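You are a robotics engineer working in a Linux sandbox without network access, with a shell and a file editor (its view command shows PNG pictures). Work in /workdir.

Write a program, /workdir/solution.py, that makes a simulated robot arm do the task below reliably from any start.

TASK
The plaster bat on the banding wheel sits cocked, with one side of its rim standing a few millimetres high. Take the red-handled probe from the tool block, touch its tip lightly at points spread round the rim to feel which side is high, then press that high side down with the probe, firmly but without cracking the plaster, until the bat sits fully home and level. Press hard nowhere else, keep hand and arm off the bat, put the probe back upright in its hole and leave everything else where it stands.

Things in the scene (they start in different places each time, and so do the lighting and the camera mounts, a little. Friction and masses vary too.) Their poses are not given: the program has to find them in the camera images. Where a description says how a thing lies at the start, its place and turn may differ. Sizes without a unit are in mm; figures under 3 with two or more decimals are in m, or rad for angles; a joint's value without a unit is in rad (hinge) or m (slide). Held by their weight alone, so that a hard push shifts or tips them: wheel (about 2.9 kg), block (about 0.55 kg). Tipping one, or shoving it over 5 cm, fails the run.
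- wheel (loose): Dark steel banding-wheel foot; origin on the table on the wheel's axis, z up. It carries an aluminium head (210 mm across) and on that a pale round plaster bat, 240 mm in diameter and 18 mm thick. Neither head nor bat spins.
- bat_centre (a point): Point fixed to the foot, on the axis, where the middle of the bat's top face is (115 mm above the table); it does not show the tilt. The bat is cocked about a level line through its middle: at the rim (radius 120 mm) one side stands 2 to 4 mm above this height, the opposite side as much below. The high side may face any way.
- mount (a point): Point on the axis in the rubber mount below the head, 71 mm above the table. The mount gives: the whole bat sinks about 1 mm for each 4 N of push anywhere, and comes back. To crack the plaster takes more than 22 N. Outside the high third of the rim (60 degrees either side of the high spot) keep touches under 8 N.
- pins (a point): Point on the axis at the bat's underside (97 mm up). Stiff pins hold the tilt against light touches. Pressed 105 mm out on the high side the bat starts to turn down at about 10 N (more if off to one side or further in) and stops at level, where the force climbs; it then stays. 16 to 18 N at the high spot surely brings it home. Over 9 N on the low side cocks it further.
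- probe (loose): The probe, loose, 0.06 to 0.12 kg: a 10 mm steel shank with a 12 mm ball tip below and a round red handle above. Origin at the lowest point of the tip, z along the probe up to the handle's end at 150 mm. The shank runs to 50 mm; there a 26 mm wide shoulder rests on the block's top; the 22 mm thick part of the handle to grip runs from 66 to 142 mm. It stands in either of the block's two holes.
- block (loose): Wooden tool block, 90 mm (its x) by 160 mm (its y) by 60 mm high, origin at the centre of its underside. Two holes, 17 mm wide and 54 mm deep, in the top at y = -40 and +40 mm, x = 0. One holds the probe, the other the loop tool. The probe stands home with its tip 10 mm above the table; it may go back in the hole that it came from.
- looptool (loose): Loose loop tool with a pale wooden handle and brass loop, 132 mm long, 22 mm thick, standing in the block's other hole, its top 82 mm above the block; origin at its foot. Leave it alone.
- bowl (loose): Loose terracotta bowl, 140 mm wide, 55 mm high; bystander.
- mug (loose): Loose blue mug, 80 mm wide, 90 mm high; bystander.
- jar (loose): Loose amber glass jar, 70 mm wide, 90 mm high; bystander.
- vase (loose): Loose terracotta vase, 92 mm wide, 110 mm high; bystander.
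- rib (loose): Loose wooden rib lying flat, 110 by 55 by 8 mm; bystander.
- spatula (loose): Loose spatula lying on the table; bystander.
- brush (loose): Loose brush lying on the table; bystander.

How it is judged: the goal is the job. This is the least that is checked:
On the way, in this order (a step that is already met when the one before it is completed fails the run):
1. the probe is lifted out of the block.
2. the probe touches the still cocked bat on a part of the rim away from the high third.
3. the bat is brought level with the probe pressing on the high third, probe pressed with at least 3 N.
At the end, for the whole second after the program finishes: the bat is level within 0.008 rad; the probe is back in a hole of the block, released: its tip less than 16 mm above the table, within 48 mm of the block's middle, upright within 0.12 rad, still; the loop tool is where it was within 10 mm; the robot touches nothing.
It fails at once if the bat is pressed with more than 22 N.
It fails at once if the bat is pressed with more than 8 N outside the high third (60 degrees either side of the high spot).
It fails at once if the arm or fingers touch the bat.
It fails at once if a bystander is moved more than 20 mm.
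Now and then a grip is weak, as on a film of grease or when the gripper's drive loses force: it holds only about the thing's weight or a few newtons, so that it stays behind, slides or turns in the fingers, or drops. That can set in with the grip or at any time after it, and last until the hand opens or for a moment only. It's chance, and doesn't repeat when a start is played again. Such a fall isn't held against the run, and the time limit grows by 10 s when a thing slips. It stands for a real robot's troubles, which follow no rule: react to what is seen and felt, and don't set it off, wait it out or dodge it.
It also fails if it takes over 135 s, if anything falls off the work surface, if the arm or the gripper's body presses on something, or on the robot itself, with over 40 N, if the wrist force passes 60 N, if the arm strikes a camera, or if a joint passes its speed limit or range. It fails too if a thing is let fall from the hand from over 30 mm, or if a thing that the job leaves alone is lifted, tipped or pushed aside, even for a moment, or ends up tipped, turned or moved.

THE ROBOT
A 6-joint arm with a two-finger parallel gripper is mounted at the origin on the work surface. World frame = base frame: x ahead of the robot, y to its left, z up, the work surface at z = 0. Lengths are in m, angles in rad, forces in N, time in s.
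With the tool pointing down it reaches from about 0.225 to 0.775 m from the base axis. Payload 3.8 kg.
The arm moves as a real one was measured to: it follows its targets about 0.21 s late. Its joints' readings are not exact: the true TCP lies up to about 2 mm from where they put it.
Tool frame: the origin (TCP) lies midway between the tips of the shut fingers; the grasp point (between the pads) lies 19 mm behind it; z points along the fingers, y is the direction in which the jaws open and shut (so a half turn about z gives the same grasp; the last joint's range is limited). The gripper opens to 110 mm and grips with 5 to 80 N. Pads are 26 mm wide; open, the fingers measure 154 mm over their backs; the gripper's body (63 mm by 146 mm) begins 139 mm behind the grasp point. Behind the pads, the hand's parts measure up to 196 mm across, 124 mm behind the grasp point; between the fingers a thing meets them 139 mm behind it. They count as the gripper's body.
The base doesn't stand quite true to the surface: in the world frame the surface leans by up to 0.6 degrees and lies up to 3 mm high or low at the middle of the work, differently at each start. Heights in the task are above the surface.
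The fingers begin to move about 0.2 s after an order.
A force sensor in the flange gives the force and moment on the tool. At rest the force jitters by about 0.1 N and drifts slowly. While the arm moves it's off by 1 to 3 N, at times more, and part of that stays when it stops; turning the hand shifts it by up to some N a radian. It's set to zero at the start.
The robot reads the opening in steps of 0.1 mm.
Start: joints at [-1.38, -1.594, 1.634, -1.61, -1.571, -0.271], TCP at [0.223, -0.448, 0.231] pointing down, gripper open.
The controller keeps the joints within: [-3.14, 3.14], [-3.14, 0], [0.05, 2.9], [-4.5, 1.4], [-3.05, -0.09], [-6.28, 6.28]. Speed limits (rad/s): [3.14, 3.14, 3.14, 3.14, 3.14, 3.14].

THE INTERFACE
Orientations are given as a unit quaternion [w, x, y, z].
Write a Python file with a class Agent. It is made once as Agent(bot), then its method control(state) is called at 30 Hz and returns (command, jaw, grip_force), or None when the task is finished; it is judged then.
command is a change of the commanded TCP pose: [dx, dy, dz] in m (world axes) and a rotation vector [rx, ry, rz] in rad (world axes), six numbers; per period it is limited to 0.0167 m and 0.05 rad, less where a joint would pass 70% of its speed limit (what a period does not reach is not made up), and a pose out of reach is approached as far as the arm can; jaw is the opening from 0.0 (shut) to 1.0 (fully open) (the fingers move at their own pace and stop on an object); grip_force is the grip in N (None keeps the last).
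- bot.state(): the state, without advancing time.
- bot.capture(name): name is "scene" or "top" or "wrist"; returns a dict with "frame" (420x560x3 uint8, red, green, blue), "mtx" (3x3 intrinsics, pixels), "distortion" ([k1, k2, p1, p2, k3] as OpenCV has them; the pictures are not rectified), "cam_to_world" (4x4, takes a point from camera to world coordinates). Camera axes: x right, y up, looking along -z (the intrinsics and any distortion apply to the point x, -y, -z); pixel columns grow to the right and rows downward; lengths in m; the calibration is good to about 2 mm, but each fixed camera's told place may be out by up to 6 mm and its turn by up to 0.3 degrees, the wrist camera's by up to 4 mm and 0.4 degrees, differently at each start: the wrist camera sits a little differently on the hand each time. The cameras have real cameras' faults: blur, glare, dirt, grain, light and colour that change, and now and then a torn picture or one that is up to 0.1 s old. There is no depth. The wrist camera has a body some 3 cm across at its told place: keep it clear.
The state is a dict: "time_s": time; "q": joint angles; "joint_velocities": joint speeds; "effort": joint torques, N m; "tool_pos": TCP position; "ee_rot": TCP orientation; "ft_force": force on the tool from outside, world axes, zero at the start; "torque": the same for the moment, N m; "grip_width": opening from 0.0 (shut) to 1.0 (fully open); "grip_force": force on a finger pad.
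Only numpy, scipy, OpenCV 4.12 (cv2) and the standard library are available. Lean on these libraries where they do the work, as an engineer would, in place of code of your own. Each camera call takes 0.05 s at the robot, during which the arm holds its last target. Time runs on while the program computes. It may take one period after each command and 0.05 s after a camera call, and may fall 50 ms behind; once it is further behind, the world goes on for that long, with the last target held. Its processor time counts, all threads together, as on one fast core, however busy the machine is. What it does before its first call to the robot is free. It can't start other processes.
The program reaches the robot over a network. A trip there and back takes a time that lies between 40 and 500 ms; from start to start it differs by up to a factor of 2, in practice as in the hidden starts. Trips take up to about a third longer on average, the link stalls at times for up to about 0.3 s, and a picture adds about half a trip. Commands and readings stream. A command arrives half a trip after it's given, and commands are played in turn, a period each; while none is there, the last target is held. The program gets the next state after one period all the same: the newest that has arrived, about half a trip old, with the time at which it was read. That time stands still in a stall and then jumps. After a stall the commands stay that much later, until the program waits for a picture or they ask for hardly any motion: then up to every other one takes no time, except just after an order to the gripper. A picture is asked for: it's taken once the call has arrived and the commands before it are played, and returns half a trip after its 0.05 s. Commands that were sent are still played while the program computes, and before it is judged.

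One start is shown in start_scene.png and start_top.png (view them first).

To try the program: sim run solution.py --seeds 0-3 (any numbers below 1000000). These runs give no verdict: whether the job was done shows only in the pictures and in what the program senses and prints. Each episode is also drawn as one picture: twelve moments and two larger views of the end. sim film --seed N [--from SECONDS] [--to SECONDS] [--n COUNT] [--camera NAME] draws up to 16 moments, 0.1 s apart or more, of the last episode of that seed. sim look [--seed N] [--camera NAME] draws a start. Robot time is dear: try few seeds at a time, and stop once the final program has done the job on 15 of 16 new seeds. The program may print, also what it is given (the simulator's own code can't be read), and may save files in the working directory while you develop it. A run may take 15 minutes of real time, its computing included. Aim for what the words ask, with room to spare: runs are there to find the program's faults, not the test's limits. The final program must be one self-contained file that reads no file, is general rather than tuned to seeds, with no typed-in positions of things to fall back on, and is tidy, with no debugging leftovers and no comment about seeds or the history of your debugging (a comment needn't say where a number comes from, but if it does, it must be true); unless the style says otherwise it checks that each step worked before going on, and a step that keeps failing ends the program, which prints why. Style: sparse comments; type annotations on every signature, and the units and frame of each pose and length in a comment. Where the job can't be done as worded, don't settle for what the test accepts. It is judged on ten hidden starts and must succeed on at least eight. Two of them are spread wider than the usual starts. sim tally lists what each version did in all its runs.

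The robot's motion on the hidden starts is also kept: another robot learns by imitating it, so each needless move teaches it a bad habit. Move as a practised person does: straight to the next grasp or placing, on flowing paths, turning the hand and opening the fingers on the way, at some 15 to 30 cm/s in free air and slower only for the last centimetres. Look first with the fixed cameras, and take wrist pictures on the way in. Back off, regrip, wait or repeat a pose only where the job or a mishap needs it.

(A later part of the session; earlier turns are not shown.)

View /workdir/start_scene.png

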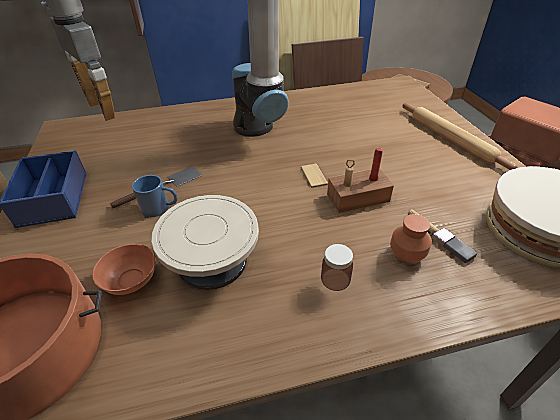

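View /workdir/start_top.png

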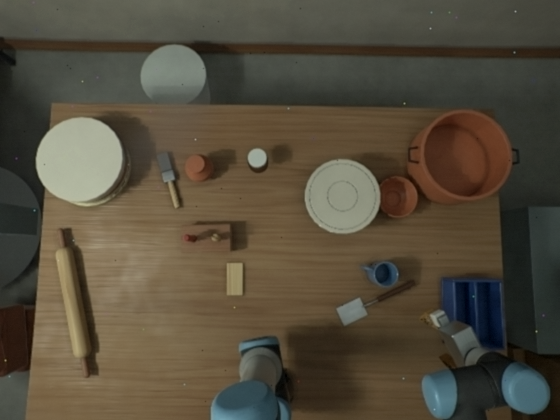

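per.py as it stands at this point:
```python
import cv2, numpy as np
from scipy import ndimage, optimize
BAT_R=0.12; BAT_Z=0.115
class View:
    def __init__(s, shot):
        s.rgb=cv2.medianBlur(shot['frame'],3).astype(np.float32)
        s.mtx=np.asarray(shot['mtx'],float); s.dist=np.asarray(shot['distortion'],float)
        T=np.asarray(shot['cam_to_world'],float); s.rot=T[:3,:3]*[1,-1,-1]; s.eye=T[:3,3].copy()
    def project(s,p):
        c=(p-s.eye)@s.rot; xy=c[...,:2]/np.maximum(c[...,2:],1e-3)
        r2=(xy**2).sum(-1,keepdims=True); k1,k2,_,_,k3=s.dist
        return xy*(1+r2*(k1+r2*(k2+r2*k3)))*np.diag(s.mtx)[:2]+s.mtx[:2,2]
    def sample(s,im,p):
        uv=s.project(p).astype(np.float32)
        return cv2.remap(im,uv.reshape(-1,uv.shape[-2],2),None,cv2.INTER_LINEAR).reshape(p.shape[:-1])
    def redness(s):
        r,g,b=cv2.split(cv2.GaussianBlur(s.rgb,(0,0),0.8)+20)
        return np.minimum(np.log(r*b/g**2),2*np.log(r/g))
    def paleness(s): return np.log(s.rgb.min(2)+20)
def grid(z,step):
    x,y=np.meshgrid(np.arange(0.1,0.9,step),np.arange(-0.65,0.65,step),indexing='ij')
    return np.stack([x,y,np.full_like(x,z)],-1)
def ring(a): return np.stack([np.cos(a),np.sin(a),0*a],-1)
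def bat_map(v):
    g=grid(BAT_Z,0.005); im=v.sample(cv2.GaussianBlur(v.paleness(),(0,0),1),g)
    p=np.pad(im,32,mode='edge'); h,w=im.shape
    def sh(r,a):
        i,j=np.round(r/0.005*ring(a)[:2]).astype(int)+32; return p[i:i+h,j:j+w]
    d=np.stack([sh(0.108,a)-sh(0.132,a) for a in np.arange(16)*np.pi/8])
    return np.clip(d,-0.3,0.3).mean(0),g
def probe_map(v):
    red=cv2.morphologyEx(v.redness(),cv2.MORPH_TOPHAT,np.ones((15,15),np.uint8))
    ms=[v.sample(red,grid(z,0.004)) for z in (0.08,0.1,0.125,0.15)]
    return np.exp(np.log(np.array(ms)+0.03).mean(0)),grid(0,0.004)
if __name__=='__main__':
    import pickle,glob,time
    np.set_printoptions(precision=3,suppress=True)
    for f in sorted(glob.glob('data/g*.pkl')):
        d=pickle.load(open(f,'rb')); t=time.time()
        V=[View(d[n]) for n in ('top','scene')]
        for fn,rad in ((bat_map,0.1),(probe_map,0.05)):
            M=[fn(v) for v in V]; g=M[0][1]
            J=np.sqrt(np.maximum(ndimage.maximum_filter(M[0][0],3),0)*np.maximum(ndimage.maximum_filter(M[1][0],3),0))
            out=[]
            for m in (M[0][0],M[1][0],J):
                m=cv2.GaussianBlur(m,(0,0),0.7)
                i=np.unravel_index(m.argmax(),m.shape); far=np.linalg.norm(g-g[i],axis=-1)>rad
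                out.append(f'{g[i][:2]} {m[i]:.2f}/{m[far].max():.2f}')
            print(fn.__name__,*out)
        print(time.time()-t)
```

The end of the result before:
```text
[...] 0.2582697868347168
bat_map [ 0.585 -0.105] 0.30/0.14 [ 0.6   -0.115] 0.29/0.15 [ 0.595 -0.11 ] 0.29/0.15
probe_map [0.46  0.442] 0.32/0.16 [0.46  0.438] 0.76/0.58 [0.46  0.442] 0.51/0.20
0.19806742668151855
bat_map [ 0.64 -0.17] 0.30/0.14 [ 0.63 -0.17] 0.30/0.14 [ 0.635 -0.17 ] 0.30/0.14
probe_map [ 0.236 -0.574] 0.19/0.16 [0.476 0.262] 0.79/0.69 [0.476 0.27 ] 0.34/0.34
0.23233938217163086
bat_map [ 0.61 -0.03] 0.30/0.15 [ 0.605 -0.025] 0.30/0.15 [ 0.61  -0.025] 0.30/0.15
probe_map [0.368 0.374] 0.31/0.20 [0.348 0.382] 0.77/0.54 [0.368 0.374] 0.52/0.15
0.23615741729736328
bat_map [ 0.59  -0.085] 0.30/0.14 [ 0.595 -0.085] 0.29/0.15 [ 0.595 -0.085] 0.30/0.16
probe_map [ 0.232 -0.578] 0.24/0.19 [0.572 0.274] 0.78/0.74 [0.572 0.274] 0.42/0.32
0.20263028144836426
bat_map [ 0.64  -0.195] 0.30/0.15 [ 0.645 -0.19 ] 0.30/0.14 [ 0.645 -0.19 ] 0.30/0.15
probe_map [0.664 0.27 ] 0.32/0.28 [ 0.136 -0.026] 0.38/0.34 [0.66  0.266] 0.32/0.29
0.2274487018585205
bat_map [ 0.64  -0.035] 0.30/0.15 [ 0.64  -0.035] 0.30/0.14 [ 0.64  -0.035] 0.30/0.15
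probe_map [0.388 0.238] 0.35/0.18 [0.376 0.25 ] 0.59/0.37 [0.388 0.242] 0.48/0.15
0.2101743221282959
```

```bash
cd /workdir; python3 - <<'E'
s=open('per.py').read()
s=s.replace("""r,g,b=cv2.split(cv2.GaussianBlur(s.rgb,(0,0),0.8)+20)
        return np.minimum(np.log(r*b/g**2),2*np.log(r/g))""","""r,g,b=cv2.split(cv2.GaussianBlur(s.rgb,(0,0),1.0))
        return np.minimum(r+b-2*g,1.5*(r-g))/(r+60)""")
s=s.replace("red=cv2.morphologyEx(v.redness(),cv2.MORPH_TOPHAT,np.ones((15,15),np.uint8))","red=v.redness(); red=np.maximum(red,-0.05); red=np.maximum(red-cv2.blur(cv2.morphologyEx(red,cv2.MORPH_OPEN,np.ones((13,13),np.uint8)),(5,5))-0.03,0)")
s=s.replace("+0.03).mean","+0.01).mean").replace("((bat_map,0.1),(probe_map,0.05))","((probe_map,0.05),)").replace("{m[far].max():.2f}","{m[far].max():.2f}@{g[far][m[far].argmax()][:2]}")
open('per.py','w').write(s)
E
python3 per.py
```

```text
probe_map [0.44  0.322] 0.15/0.04@[ 0.38  -0.562] [0.44  0.322] 0.34/0.17@[0.484 0.298] [0.44  0.322] 0.24/0.05@[0.484 0.298]
0.21698832511901855
probe_map [0.524 0.334] 0.15/0.07@[ 0.352 -0.302] [0.512 0.338] 0.36/0.15@[0.556 0.31 ] [0.524 0.334] 0.25/0.04@[0.48  0.358]
0.2420330047607422
probe_map [0.46  0.442] 0.13/0.04@[ 0.38 -0.65] [0.46  0.438] 0.37/0.27@[0.5   0.406] [0.46  0.442] 0.23/0.06@[0.5  0.41]
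0.14779043197631836
probe_map [0.476 0.278] 0.05/0.04@[ 0.38  -0.558] [0.476 0.262] 0.34/0.24@[0.432 0.286] [0.476 0.27 ] 0.13/0.05@[0.428 0.286]
0.2217857837677002
probe_map [0.368 0.37 ] 0.15/0.03@[ 0.372 -0.562] [0.348 0.382] 0.36/0.24@[0.392 0.358] [0.368 0.374] 0.25/0.05@[0.324 0.398]
0.1424713134765625
probe_map [0.576 0.274] 0.08/0.03@[ 0.14 -0.57] [0.572 0.274] 0.36/0.20@[0.62  0.242] [0.576 0.274] 0.19/0.06@[ 0.136 -0.57 ]
0.1502399444580078
probe_map [0.664 0.27 ] 0.14/0.06@[ 0.224 -0.582] [0.672 0.258] 0.14/0.07@[ 0.216 -0.07 ] [0.664 0.266] 0.14/0.04@[ 0.268 -0.542]
0.15523648262023926
probe_map [0.388 0.238] 0.16/0.05@[ 0.244 -0.578] [0.372 0.25 ] 0.26/0.17@[0.416 0.226] [0.388 0.242] 0.21/0.03@[0.344 0.266]
0.1407322883605957
```

```bash
cd /workdir; sed '/^if __name__/,$d' per.py > exp.py; cat >> exp.py <<'E'
import pickle,os
from scipy.spatial.transform import Rotation as R
DT=1/30
class Agent:
    def __init__(s,bot):
        s.bot=bot; s.st=bot.state(); s.pos=np.array(s.st['tool_pos']); s.rot=R.from_quat(s.st['ee_rot'],scalar_first=True)
        s.jaw=1.0; s.grip=40; s.log=[]; s.shots=[]; s.tag=''; s.g=s.run()
    def control(s,st):
        s.st=st
        try: p=next(s.g)
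        except StopIteration:
            pickle.dump((s.log,s.shots),open(f'data/e{s.bat[0]*1000:.0f}.pkl','wb')); return None
        d=p-s.pos; s.pos=p.copy(); s.log.append((s.tag,p.copy(),st))
        return np.r_[d,0,0,0],s.jaw,s.grip
    def go(s,*legs):
        pts=[s.pos];ts=[0]
        for p,v in legs: p=np.array(p); ts.append(ts[-1]+np.linalg.norm(p-pts[-1])/v+1e-3); pts.append(p)
        n=6; t=np.arange(-n,ts[-1]/DT+n+1)*DT
        P=np.stack([np.interp(t,ts,np.array(pts)[:,i]) for i in range(3)],1)
        w=np.hanning(2*n+1); P=ndimage.convolve1d(P,w/w.sum(),axis=0,mode='nearest')
        for p in P[1:]: yield p
    def wait(s,t):
        for _ in range(int(t/DT)): yield s.pos
    def shot(s,n='wrist'):
        c=s.bot.capture(n); s.shots.append((s.tag,n,c,s.bot.state(),s.pos.copy())); return View(c)
    def run(s):
        V=[s.shot(n) for n in ('top','scene')]; res=[]
        for fn in (bat_map,probe_map):
            M=[fn(v) for v in V]; g=M[0][1]
            J=cv2.GaussianBlur(np.sqrt(np.maximum(ndimage.maximum_filter(M[0][0],3),0)*np.maximum(ndimage.maximum_filter(M[1][0],3),0)),(0,0),0.7)
            res.append(g[np.unravel_index(J.argmax(),J.shape)][:2])
        s.bat,p=res; print(res)
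        s.tag='go'; s.jaw=0.6
        yield from s.go(([*p,0.19],0.27))
        s.shot(); yield from s.wait(0.6); s.tag='hover'; s.shot()
        yield from s.go(([*p,0.095],0.12)); yield from s.wait(0.6); s.tag='down'; s.shot()
        s.jaw=0; s.tag='close'; yield from s.wait(1.8); s.shot()
        s.tag='lift'; yield from s.go(([*p,0.26],0.15)); yield from s.wait(0.6); s.shot()
        q=s.bat+[0,0.105]
        s.tag='carry'; yield from s.go(([*q,0.25],0.25)); yield from s.wait(0.6); s.shot(); s.shot('scene'); s.shot('top')
        z=0.210
        for k,a in enumerate((90,180,270,0)):
            q=s.bat+0.105*ring(np.radians(a))[:2]
            s.tag=f'move{k}'; yield from s.go(([*s.pos[:2],max(z,s.pos[2])],0.05),([*q,z],0.15)); yield from s.wait(1.0)
            f0=s.st['ft_force'][2]; off=s.pos[2]-s.st['tool_pos'][2]; s.tag=f'touch{k}'
            while s.st['ft_force'][2]-f0<1.8 and s.pos[2]>0.185:
                yield np.r_[s.pos[:2],min(s.pos[2],max(s.pos[2]-0.003*DT,s.st['tool_pos'][2]+off-0.001))]
            s.tag=f'hold{k}'; yield from s.wait(1.2)
            z=s.pos[2]+0.009
        s.tag='back'; yield from s.go(([*s.pos[:2],0.26],0.15),([*p,0.26],0.25)); yield from s.wait(0.6); s.shot()
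        s.tag='ins'; yield from s.go(([*p,0.16],0.15),([*p,0.096],0.03)); yield from s.wait(0.6)
        s.jaw=0.5; s.tag='open'; yield from s.wait(1.2)
        yield from s.go(([*p,0.2],0.15)); yield from s.wait(0.6); s.shot()
E
time sim run exp.py --seeds 0-2; ls data pics
```

```text
seed 0: ran (71.43 s, 0.12 s of it while the program computed)
  peaks (forces smoothed over 0.04 s; joint_speed as a share of its limit): {'wrist_N': 6.06, 'joint_speed': 0.25}
  printed:
    [array([ 0.635, -0.17 ]), array([0.476, 0.27 ])]
seed 1: ran (74.64 s, 0.06 s of it while the program computed)
  peaks (forces smoothed over 0.04 s; joint_speed as a share of its limit): {'wrist_N': 2.74, 'joint_speed': 0.27}
  printed:
    [array([ 0.595, -0.11 ]), array([0.46 , 0.442])]
seed 2: ran (71.05 s, 0.07 s of it while the program computed)
  peaks (forces smoothed over 0.04 s; joint_speed as a share of its limit): {'wrist_N': 7.24, 'joint_speed': 0.24}
  printed:
    [array([ 0.445, -0.13 ]), array([0.524, 0.334])]
seed 0 drawn, picture: /workdir/pics/film_11_0.png
seed 1 drawn, picture: /workdir/pics/film_11_1.png
seed 2 drawn, picture: /workdir/pics/film_11_2.png
3 run
data:
e445.pkl
e595.pkl
e635.pkl
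g00_1186.pkl
g01_1185.pkl
g02_1187.pkl
g03_1182.pkl
g04_1855.pkl
g05_1859.pkl
g06_1913.pkl
g07_1917.pkl

pics:
film_11_0.png
film_11_1.png
film_11_2.png
look_1.png
look_2.png
look_3.png
look_4.png
look_5.png
m_scene.png
m_top.png
m_wrist.png
m_zoom.png

real	6m18.492s
user	0m0.064s
sys	0m0.044s
```

```bash
cd /workdir; cat > plot.py <<'E'
import cv2,numpy as np
def plot(series,w=1600,h=260,marks=(),title=''):
    im=np.full((h,w,3),255,np.uint8)
    xs=np.concatenate([s[0] for s in series]); ys=np.concatenate([s[1] for s in series])
    x0,x1,y0,y1=xs.min(),xs.max(),ys.min(),ys.max()+1e-9
    X=lambda x:(50+(x-x0)/(x1-x0)*(w-60)); Y=lambda y:(h-15-(y-y0)/(y1-y0)*(h-30))
    for y in np.linspace(y0,y1,6): cv2.line(im,(50,int(Y(y))),(w,int(Y(y))),(225,)*3); cv2.putText(im,f'{y:.2f}',(0,int(Y(y))),0,0.4,(0,0,0))
    for x in np.linspace(x0,x1,11): cv2.putText(im,f'{x:.1f}',(int(X(x))-15,h-2),0,0.4,(0,0,0))
    for k,(x,t) in enumerate(marks): cv2.line(im,(int(X(x)),0),(int(X(x)),h),(200,)*3); cv2.putText(im,t,(int(X(x)),22+10*(k%2)),0,0.35,(90,90,90))
    for s,c in zip(series,[(0,0,255),(0,160,0),(255,0,0),(0,0,0)]): cv2.polylines(im,[np.c_[X(s[0]),Y(s[1])].astype(np.int32)],False,c)
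    cv2.putText(im,title,(60,12),0,0.45,(0,0,0)); return im
E
cat > a.py <<'E'
import pickle,cv2,numpy as np
from plot import plot
rows=[]
for f in ('e635','e445','e595'):
    log,shots=pickle.load(open(f'data/{f}.pkl','rb'))
    t=np.array([l[2]['time_s'] for l in log]);F=np.array([l[2]['ft_force'] for l in log]);P=np.array([l[2]['tool_pos'] for l in log]);C=np.array([l[1] for l in log])
    m=[(t[i],log[i][0]) for i in range(len(log)) if i==0 or log[i][0]!=log[i-1][0]]
    rows+=[plot([(t,F[:,i]) for i in range(3)],marks=m,title='F'),plot([(t,np.clip((C-P)[:,i]*1e3,-2,2)) for i in range(3)],marks=m,title='cmd-obs mm',h=200)]
    i=[k for k,l in enumerate(log) if l[0]=='close']; print([(round(log[k][2]['grip_width']*110,1),round(log[k][2]['grip_force'],1)) for k in i[::3]])
    if f=='e635':
        ims=[s[2]['frame'][:,:,::-1] for s in shots[2:]]; print([s[0] for s in shots[2:]]); ims+=[ims[0]*0]*(12-len(ims))
        cv2.imwrite('pics/a2.png',np.vstack([np.hstack(ims[i:i+3]) for i in (0,3,6,9)]))
cv2.imwrite('pics/a.png',np.vstack(rows))
E
python3 a.py
```

View /workdir/pics/a.png

View /workdir/pics/a2.png

View /workdir/pics/film_11_1.png

```text
[(66.0, 0.0), (66.0, 0.0), (66.0, 0.0), (66.0, 0.0), (66.0, 0.0), (66.0, 0.0), (66.0, 0.0), (61.2, 0.0), (19.2, 40.0), (19.2, 40.0), (19.2, 40.0), (19.2, 40.0), (19.2, 40.0), (19.2, 40.0), (19.2, 40.0), (19.2, 40.0), (19.2, 40.0), (19.2, 40.0)]
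['go', 'hover', 'down', 'close', 'lift', 'carry', 'carry', 'carry', 'back', 'open']
[(66.0, 0.0), (66.0, 0.0), (66.0, 0.0), (66.0, 0.0), (66.0, 0.0), (66.0, 0.0), (66.0, 0.0), (30.6, 0.0), (19.2, 40.0), (19.2, 40.0), (19.2, 40.0), (19.2, 40.0), (19.2, 40.0), (19.2, 40.0), (19.2, 40.0), (19.2, 40.0), (19.2, 40.0), (19.2, 40.0)]
[(66.0, 0.0), (66.0, 0.0), (66.0, 0.0), (66.0, 0.0), (66.0, 0.0), (66.0, 0.0), (66.0, 0.0), (51.9, 0.0), (20.7, 3.6), (19.0, 40.0), (19.0, 40.0), (19.0, 40.0), (19.0, 40.0), (19.0, 40.0), (19.0, 40.0), (19.0, 40.0), (19.0, 40.0), (19.0, 40.0)]
```

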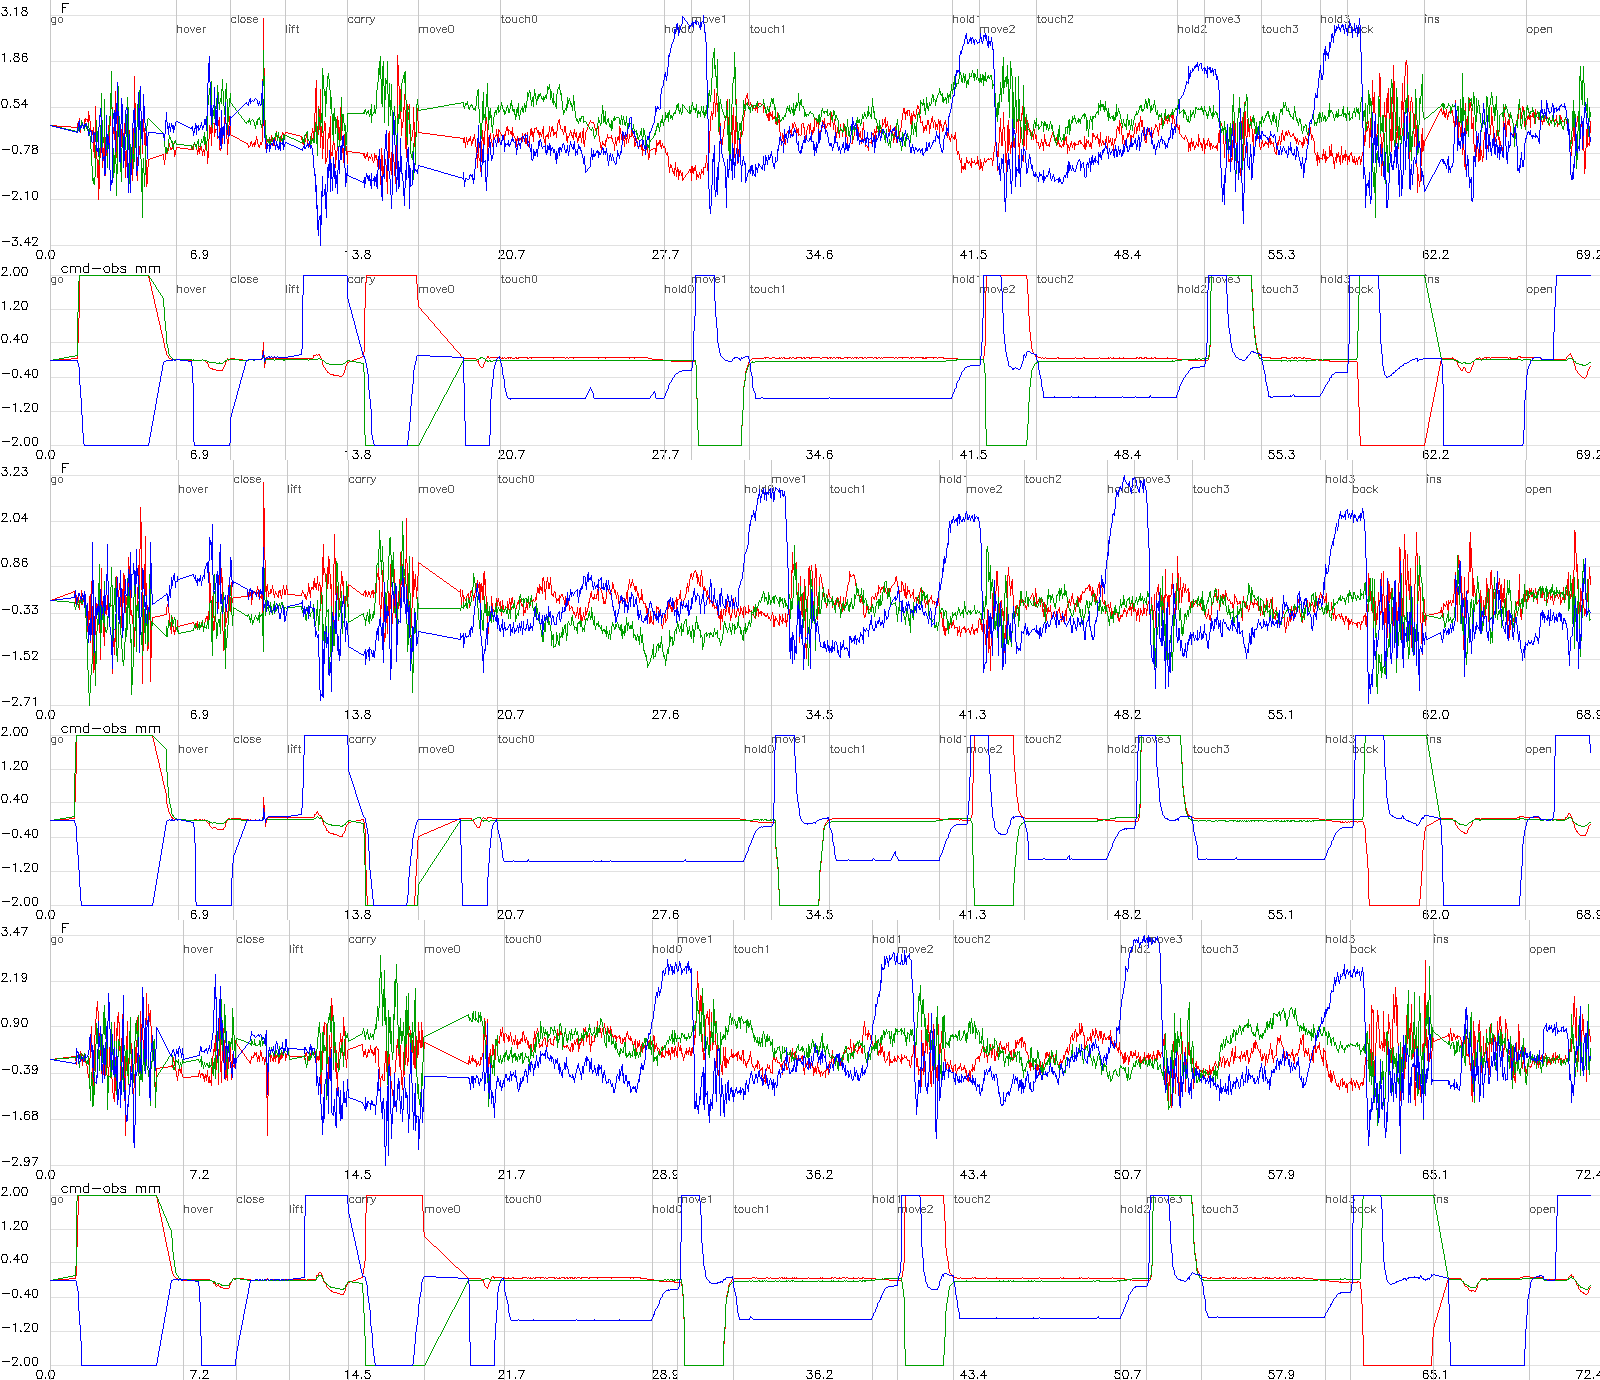

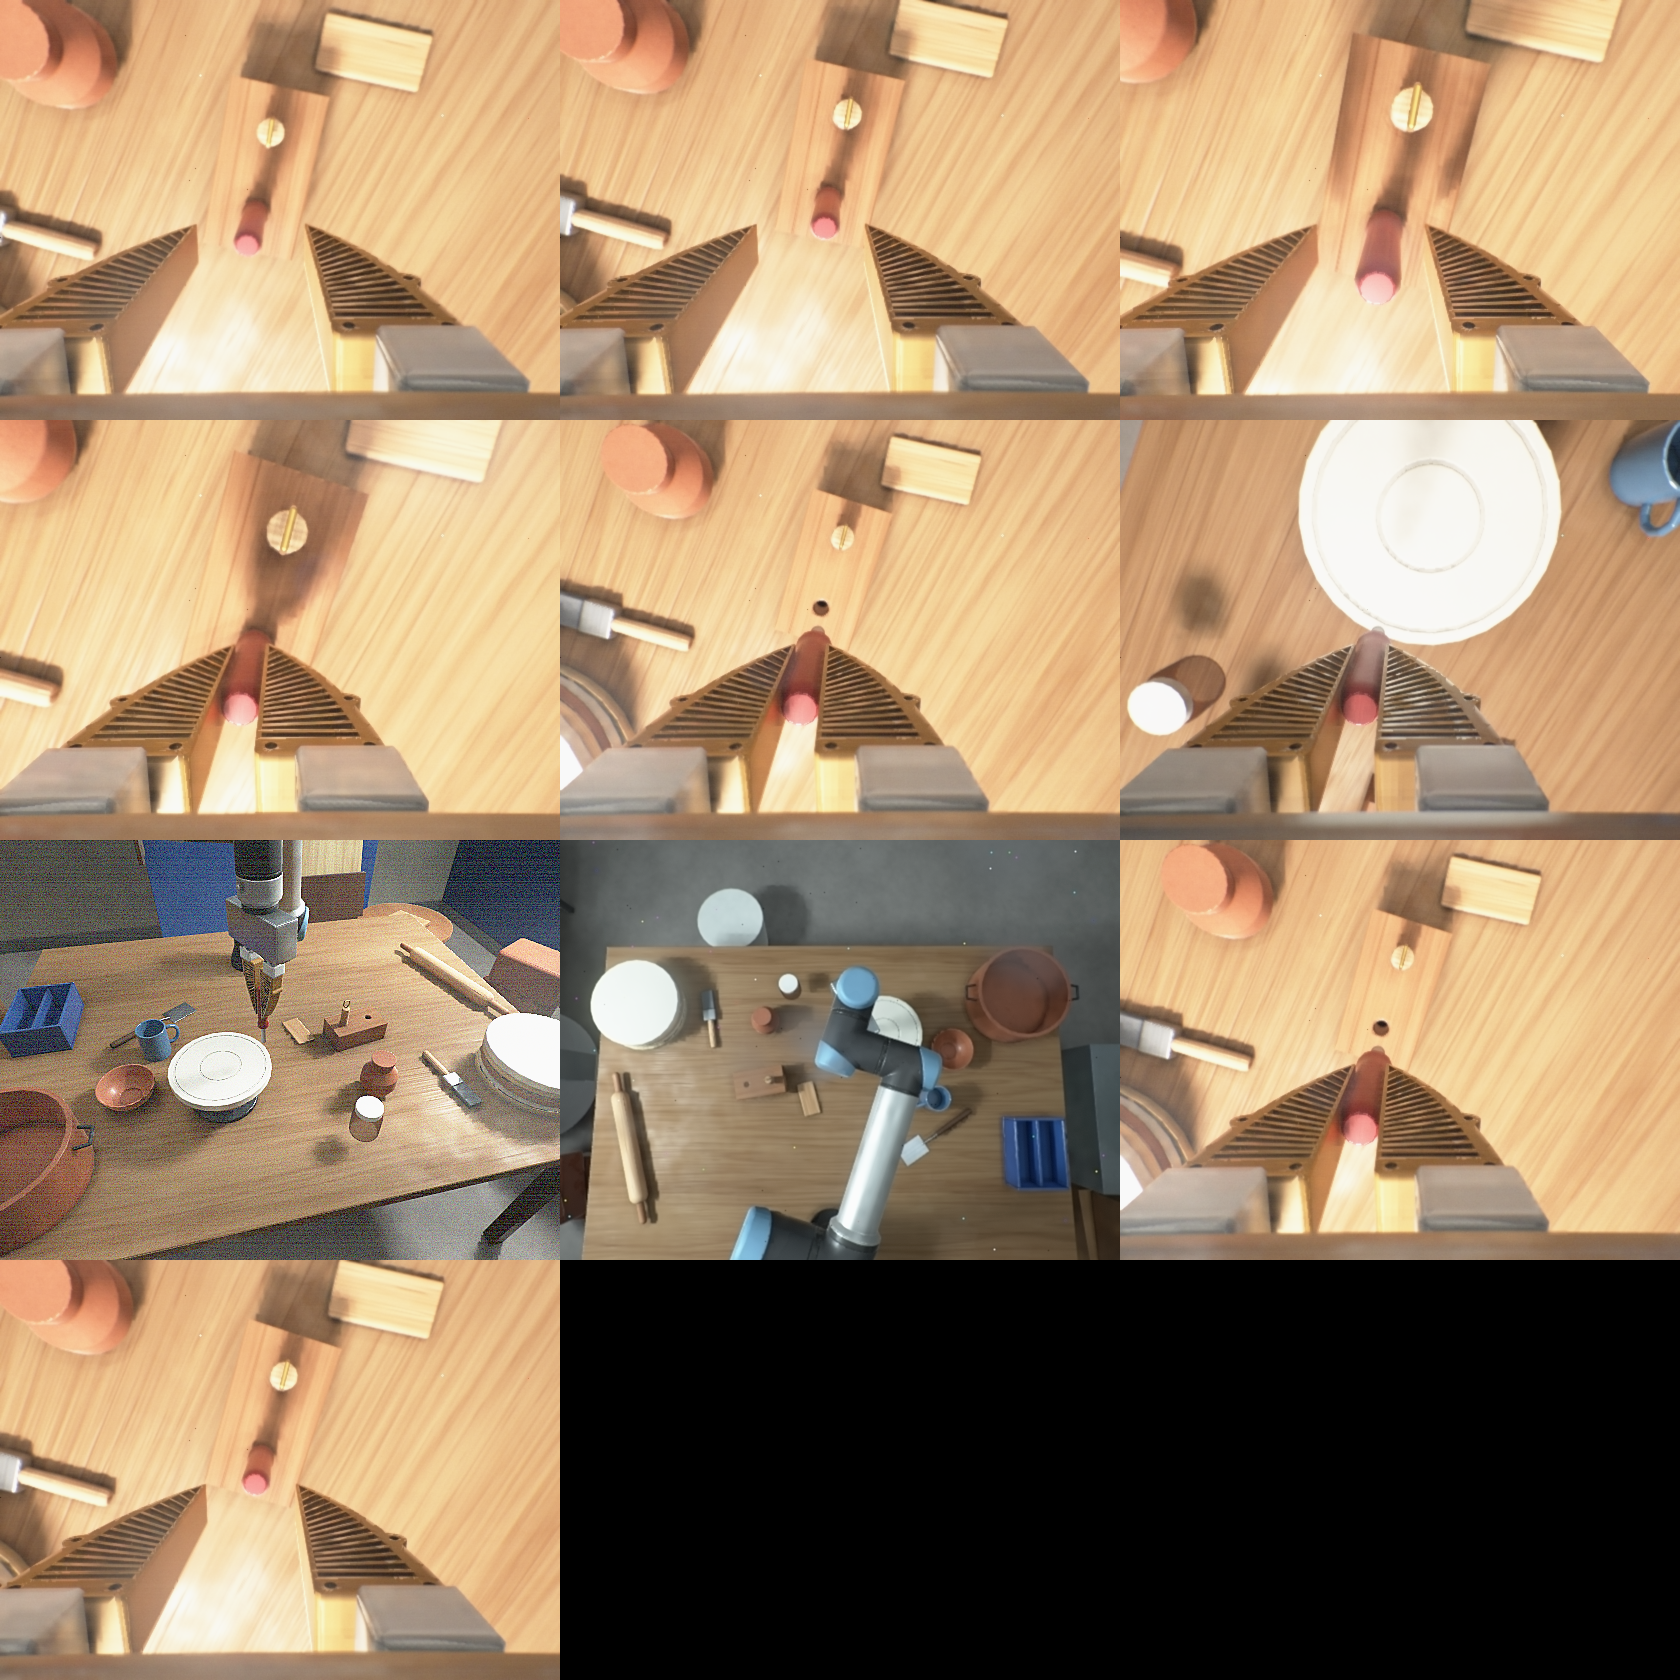

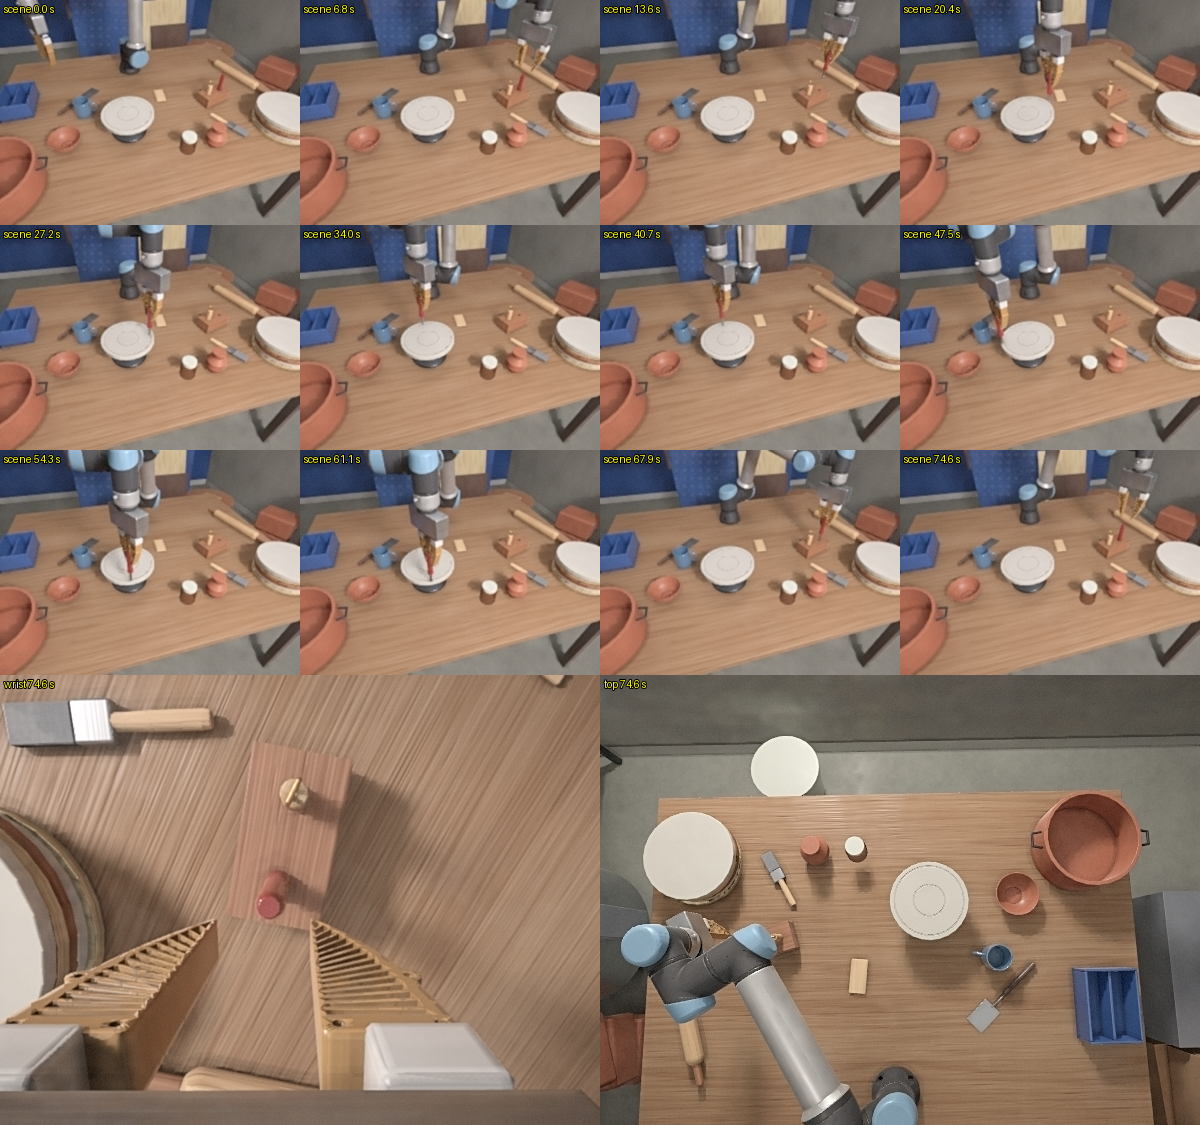

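```bash
cd /workdir; cat > b.py <<'E'
import pickle,cv2,numpy as np
from plot import plot
np.set_printoptions(precision=2,suppress=True)
rows=[]
for f in ('e635','e445','e595'):
    log,shots=pickle.load(open(f'data/{f}.pkl','rb'))
    t=np.array([l[2]['time_s'] for l in log]);F=np.array([l[2]['ft_force'] for l in log]);P=np.array([l[2]['tool_pos'] for l in log]);C=np.array([l[1] for l in log]);tag=np.array([l[0] for l in log])
    r=[];zs=[]
    for k in range(4):
        i=np.where((tag==f'touch{k}')|(tag==f'hold{k}'))[0]; z=P[i,2]*1e3; fz=F[i,2]; m=z<z.min()+3
        best=min((np.linalg.lstsq(np.c_[np.ones(m.sum()),np.maximum(z0-z[m],0)],fz[m],rcond=None)[1][0],z0) for z0 in z.min()+np.arange(0.3,2.5,0.02))
        z0=best[1]; c=np.linalg.lstsq(np.c_[np.ones(m.sum()),np.maximum(z0-z[m],0)],fz[m],rcond=None)[0]
        print(f,k,round(z0,2),c,'end',z[-1].round(2),fz[-10:].mean().round(2),'defl',((P-C)[i[-1],2]*1e3).round(2)); zs.append(z0)
        r.append(plot([(z[m],fz[m])],w=400,h=300))
    print('resid',zs[0]-zs[1]+zs[2]-zs[3],'mean',np.mean(zs),'tilt',(zs[3]-zs[1])/2,(zs[0]-zs[2])/2)
    rows.append(np.hstack(r))
    print(np.unique(np.diff(t).round(3),return_counts=True))
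cv2.imwrite('pics/a.png',np.vstack(rows))
ims=[]
for f in ('e635','e445','e595'):
    log,shots=pickle.load(open(f'data/{f}.pkl','rb'))
    ims.append(np.hstack([cv2.resize(shots[k][2]['frame'][150:330,190:320,::-1],None,fx=2.6,fy=2.6,interpolation=cv2.INTER_CUBIC) for k in (3,4,5,7,10)]))
cv2.imwrite('pics/a2.png',np.vstack(ims))
E
python3 b.py
```

View /workdir/pics/a.png

View /workdir/pics/a2.png

```text
e635 0 200.25 [-0.31  2.73] end 199.05 3.04 defl 0.25
e635 1 195.12 [-0.59  2.5 ] end 193.88 2.42 defl 0.14
e635 2 194.27 [-0.41  2.12] end 193.29 1.7 defl 0.16
e635 3 199.76 [-0.82  2.69] end 198.4 2.8 defl 0.28
resid -0.35221870123993426 mean 197.351504404174 tilt 2.3217690084373004 2.9909635774282037
(array([0.  , 0.01, 0.02, 0.03, 0.03, 0.04, 0.05, 0.06, 0.07, 0.07, 0.08,
       0.1 , 0.15, 0.17, 0.17, 0.18, 0.21, 0.23, 0.28, 0.68, 0.69, 0.7 ,
       0.78, 1.23, 2.02]), array([ 60,  50, 133, 273, 955, 167,  94,  59,  35,  10,   8,   1,   1,
         1,   1,   1,   1,   1,   1,   1,   1,   3,   1,   1,   1]))
e445 0 192.89 [-0.04  2.22] end 191.63 2.74 defl 0.16
e445 1 193.67 [-0.32  2.23] end 192.57 2.09 defl 0.1
e445 2 197.23 [-0.67  2.69] end 195.85 2.99 defl 0.21
e445 3 196.14 [-0.26  2.32] end 195.09 2.2 defl 0.18
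resid 0.30990249905374867 mean 194.98257571517584 tilt 1.235936081849033 -2.171831268444052
(array([0.  , 0.01, 0.02, 0.03, 0.03, 0.04, 0.05, 0.06, 0.07, 0.07, 0.09,
       0.12, 0.12, 0.17, 0.18, 0.23, 0.62, 0.63, 0.65, 0.66, 0.68, 1.08,
       1.85]), array([ 33,  49, 127, 275, 981, 208,  92,  54,  21,  15,   1,   1,   2,
         1,   1,   1,   1,   1,   2,   1,   1,   1,   1]))
e595 0 200.86 [-0.64  2.17] end 199.38 2.53 defl 0.23
e595 1 199.48 [-0.36  2.8 ] end 198.32 2.85 defl 0.14
e595 2 196.67 [0.21 2.73] end 195.51 3.3 defl 0.15
e595 3 197.52 [-0.32  1.84] end 196.06 2.44 defl 0.3
resid 0.5291929271852496 mean 198.63344016930878 tilt -0.9829810084656145 2.0968649815548446
(array([0.  , 0.01, 0.02, 0.03, 0.03, 0.04, 0.05, 0.06, 0.07, 0.07, 0.08,
       0.09, 0.12, 0.67, 0.68, 0.7 , 0.71, 0.73, 1.21, 2.08]), array([  20,   48,  109,  278, 1109,  198,  101,   42,   21,   12,    6,
          1,    1,    1,    1,    1,    2,    1,    1,    1]))
```

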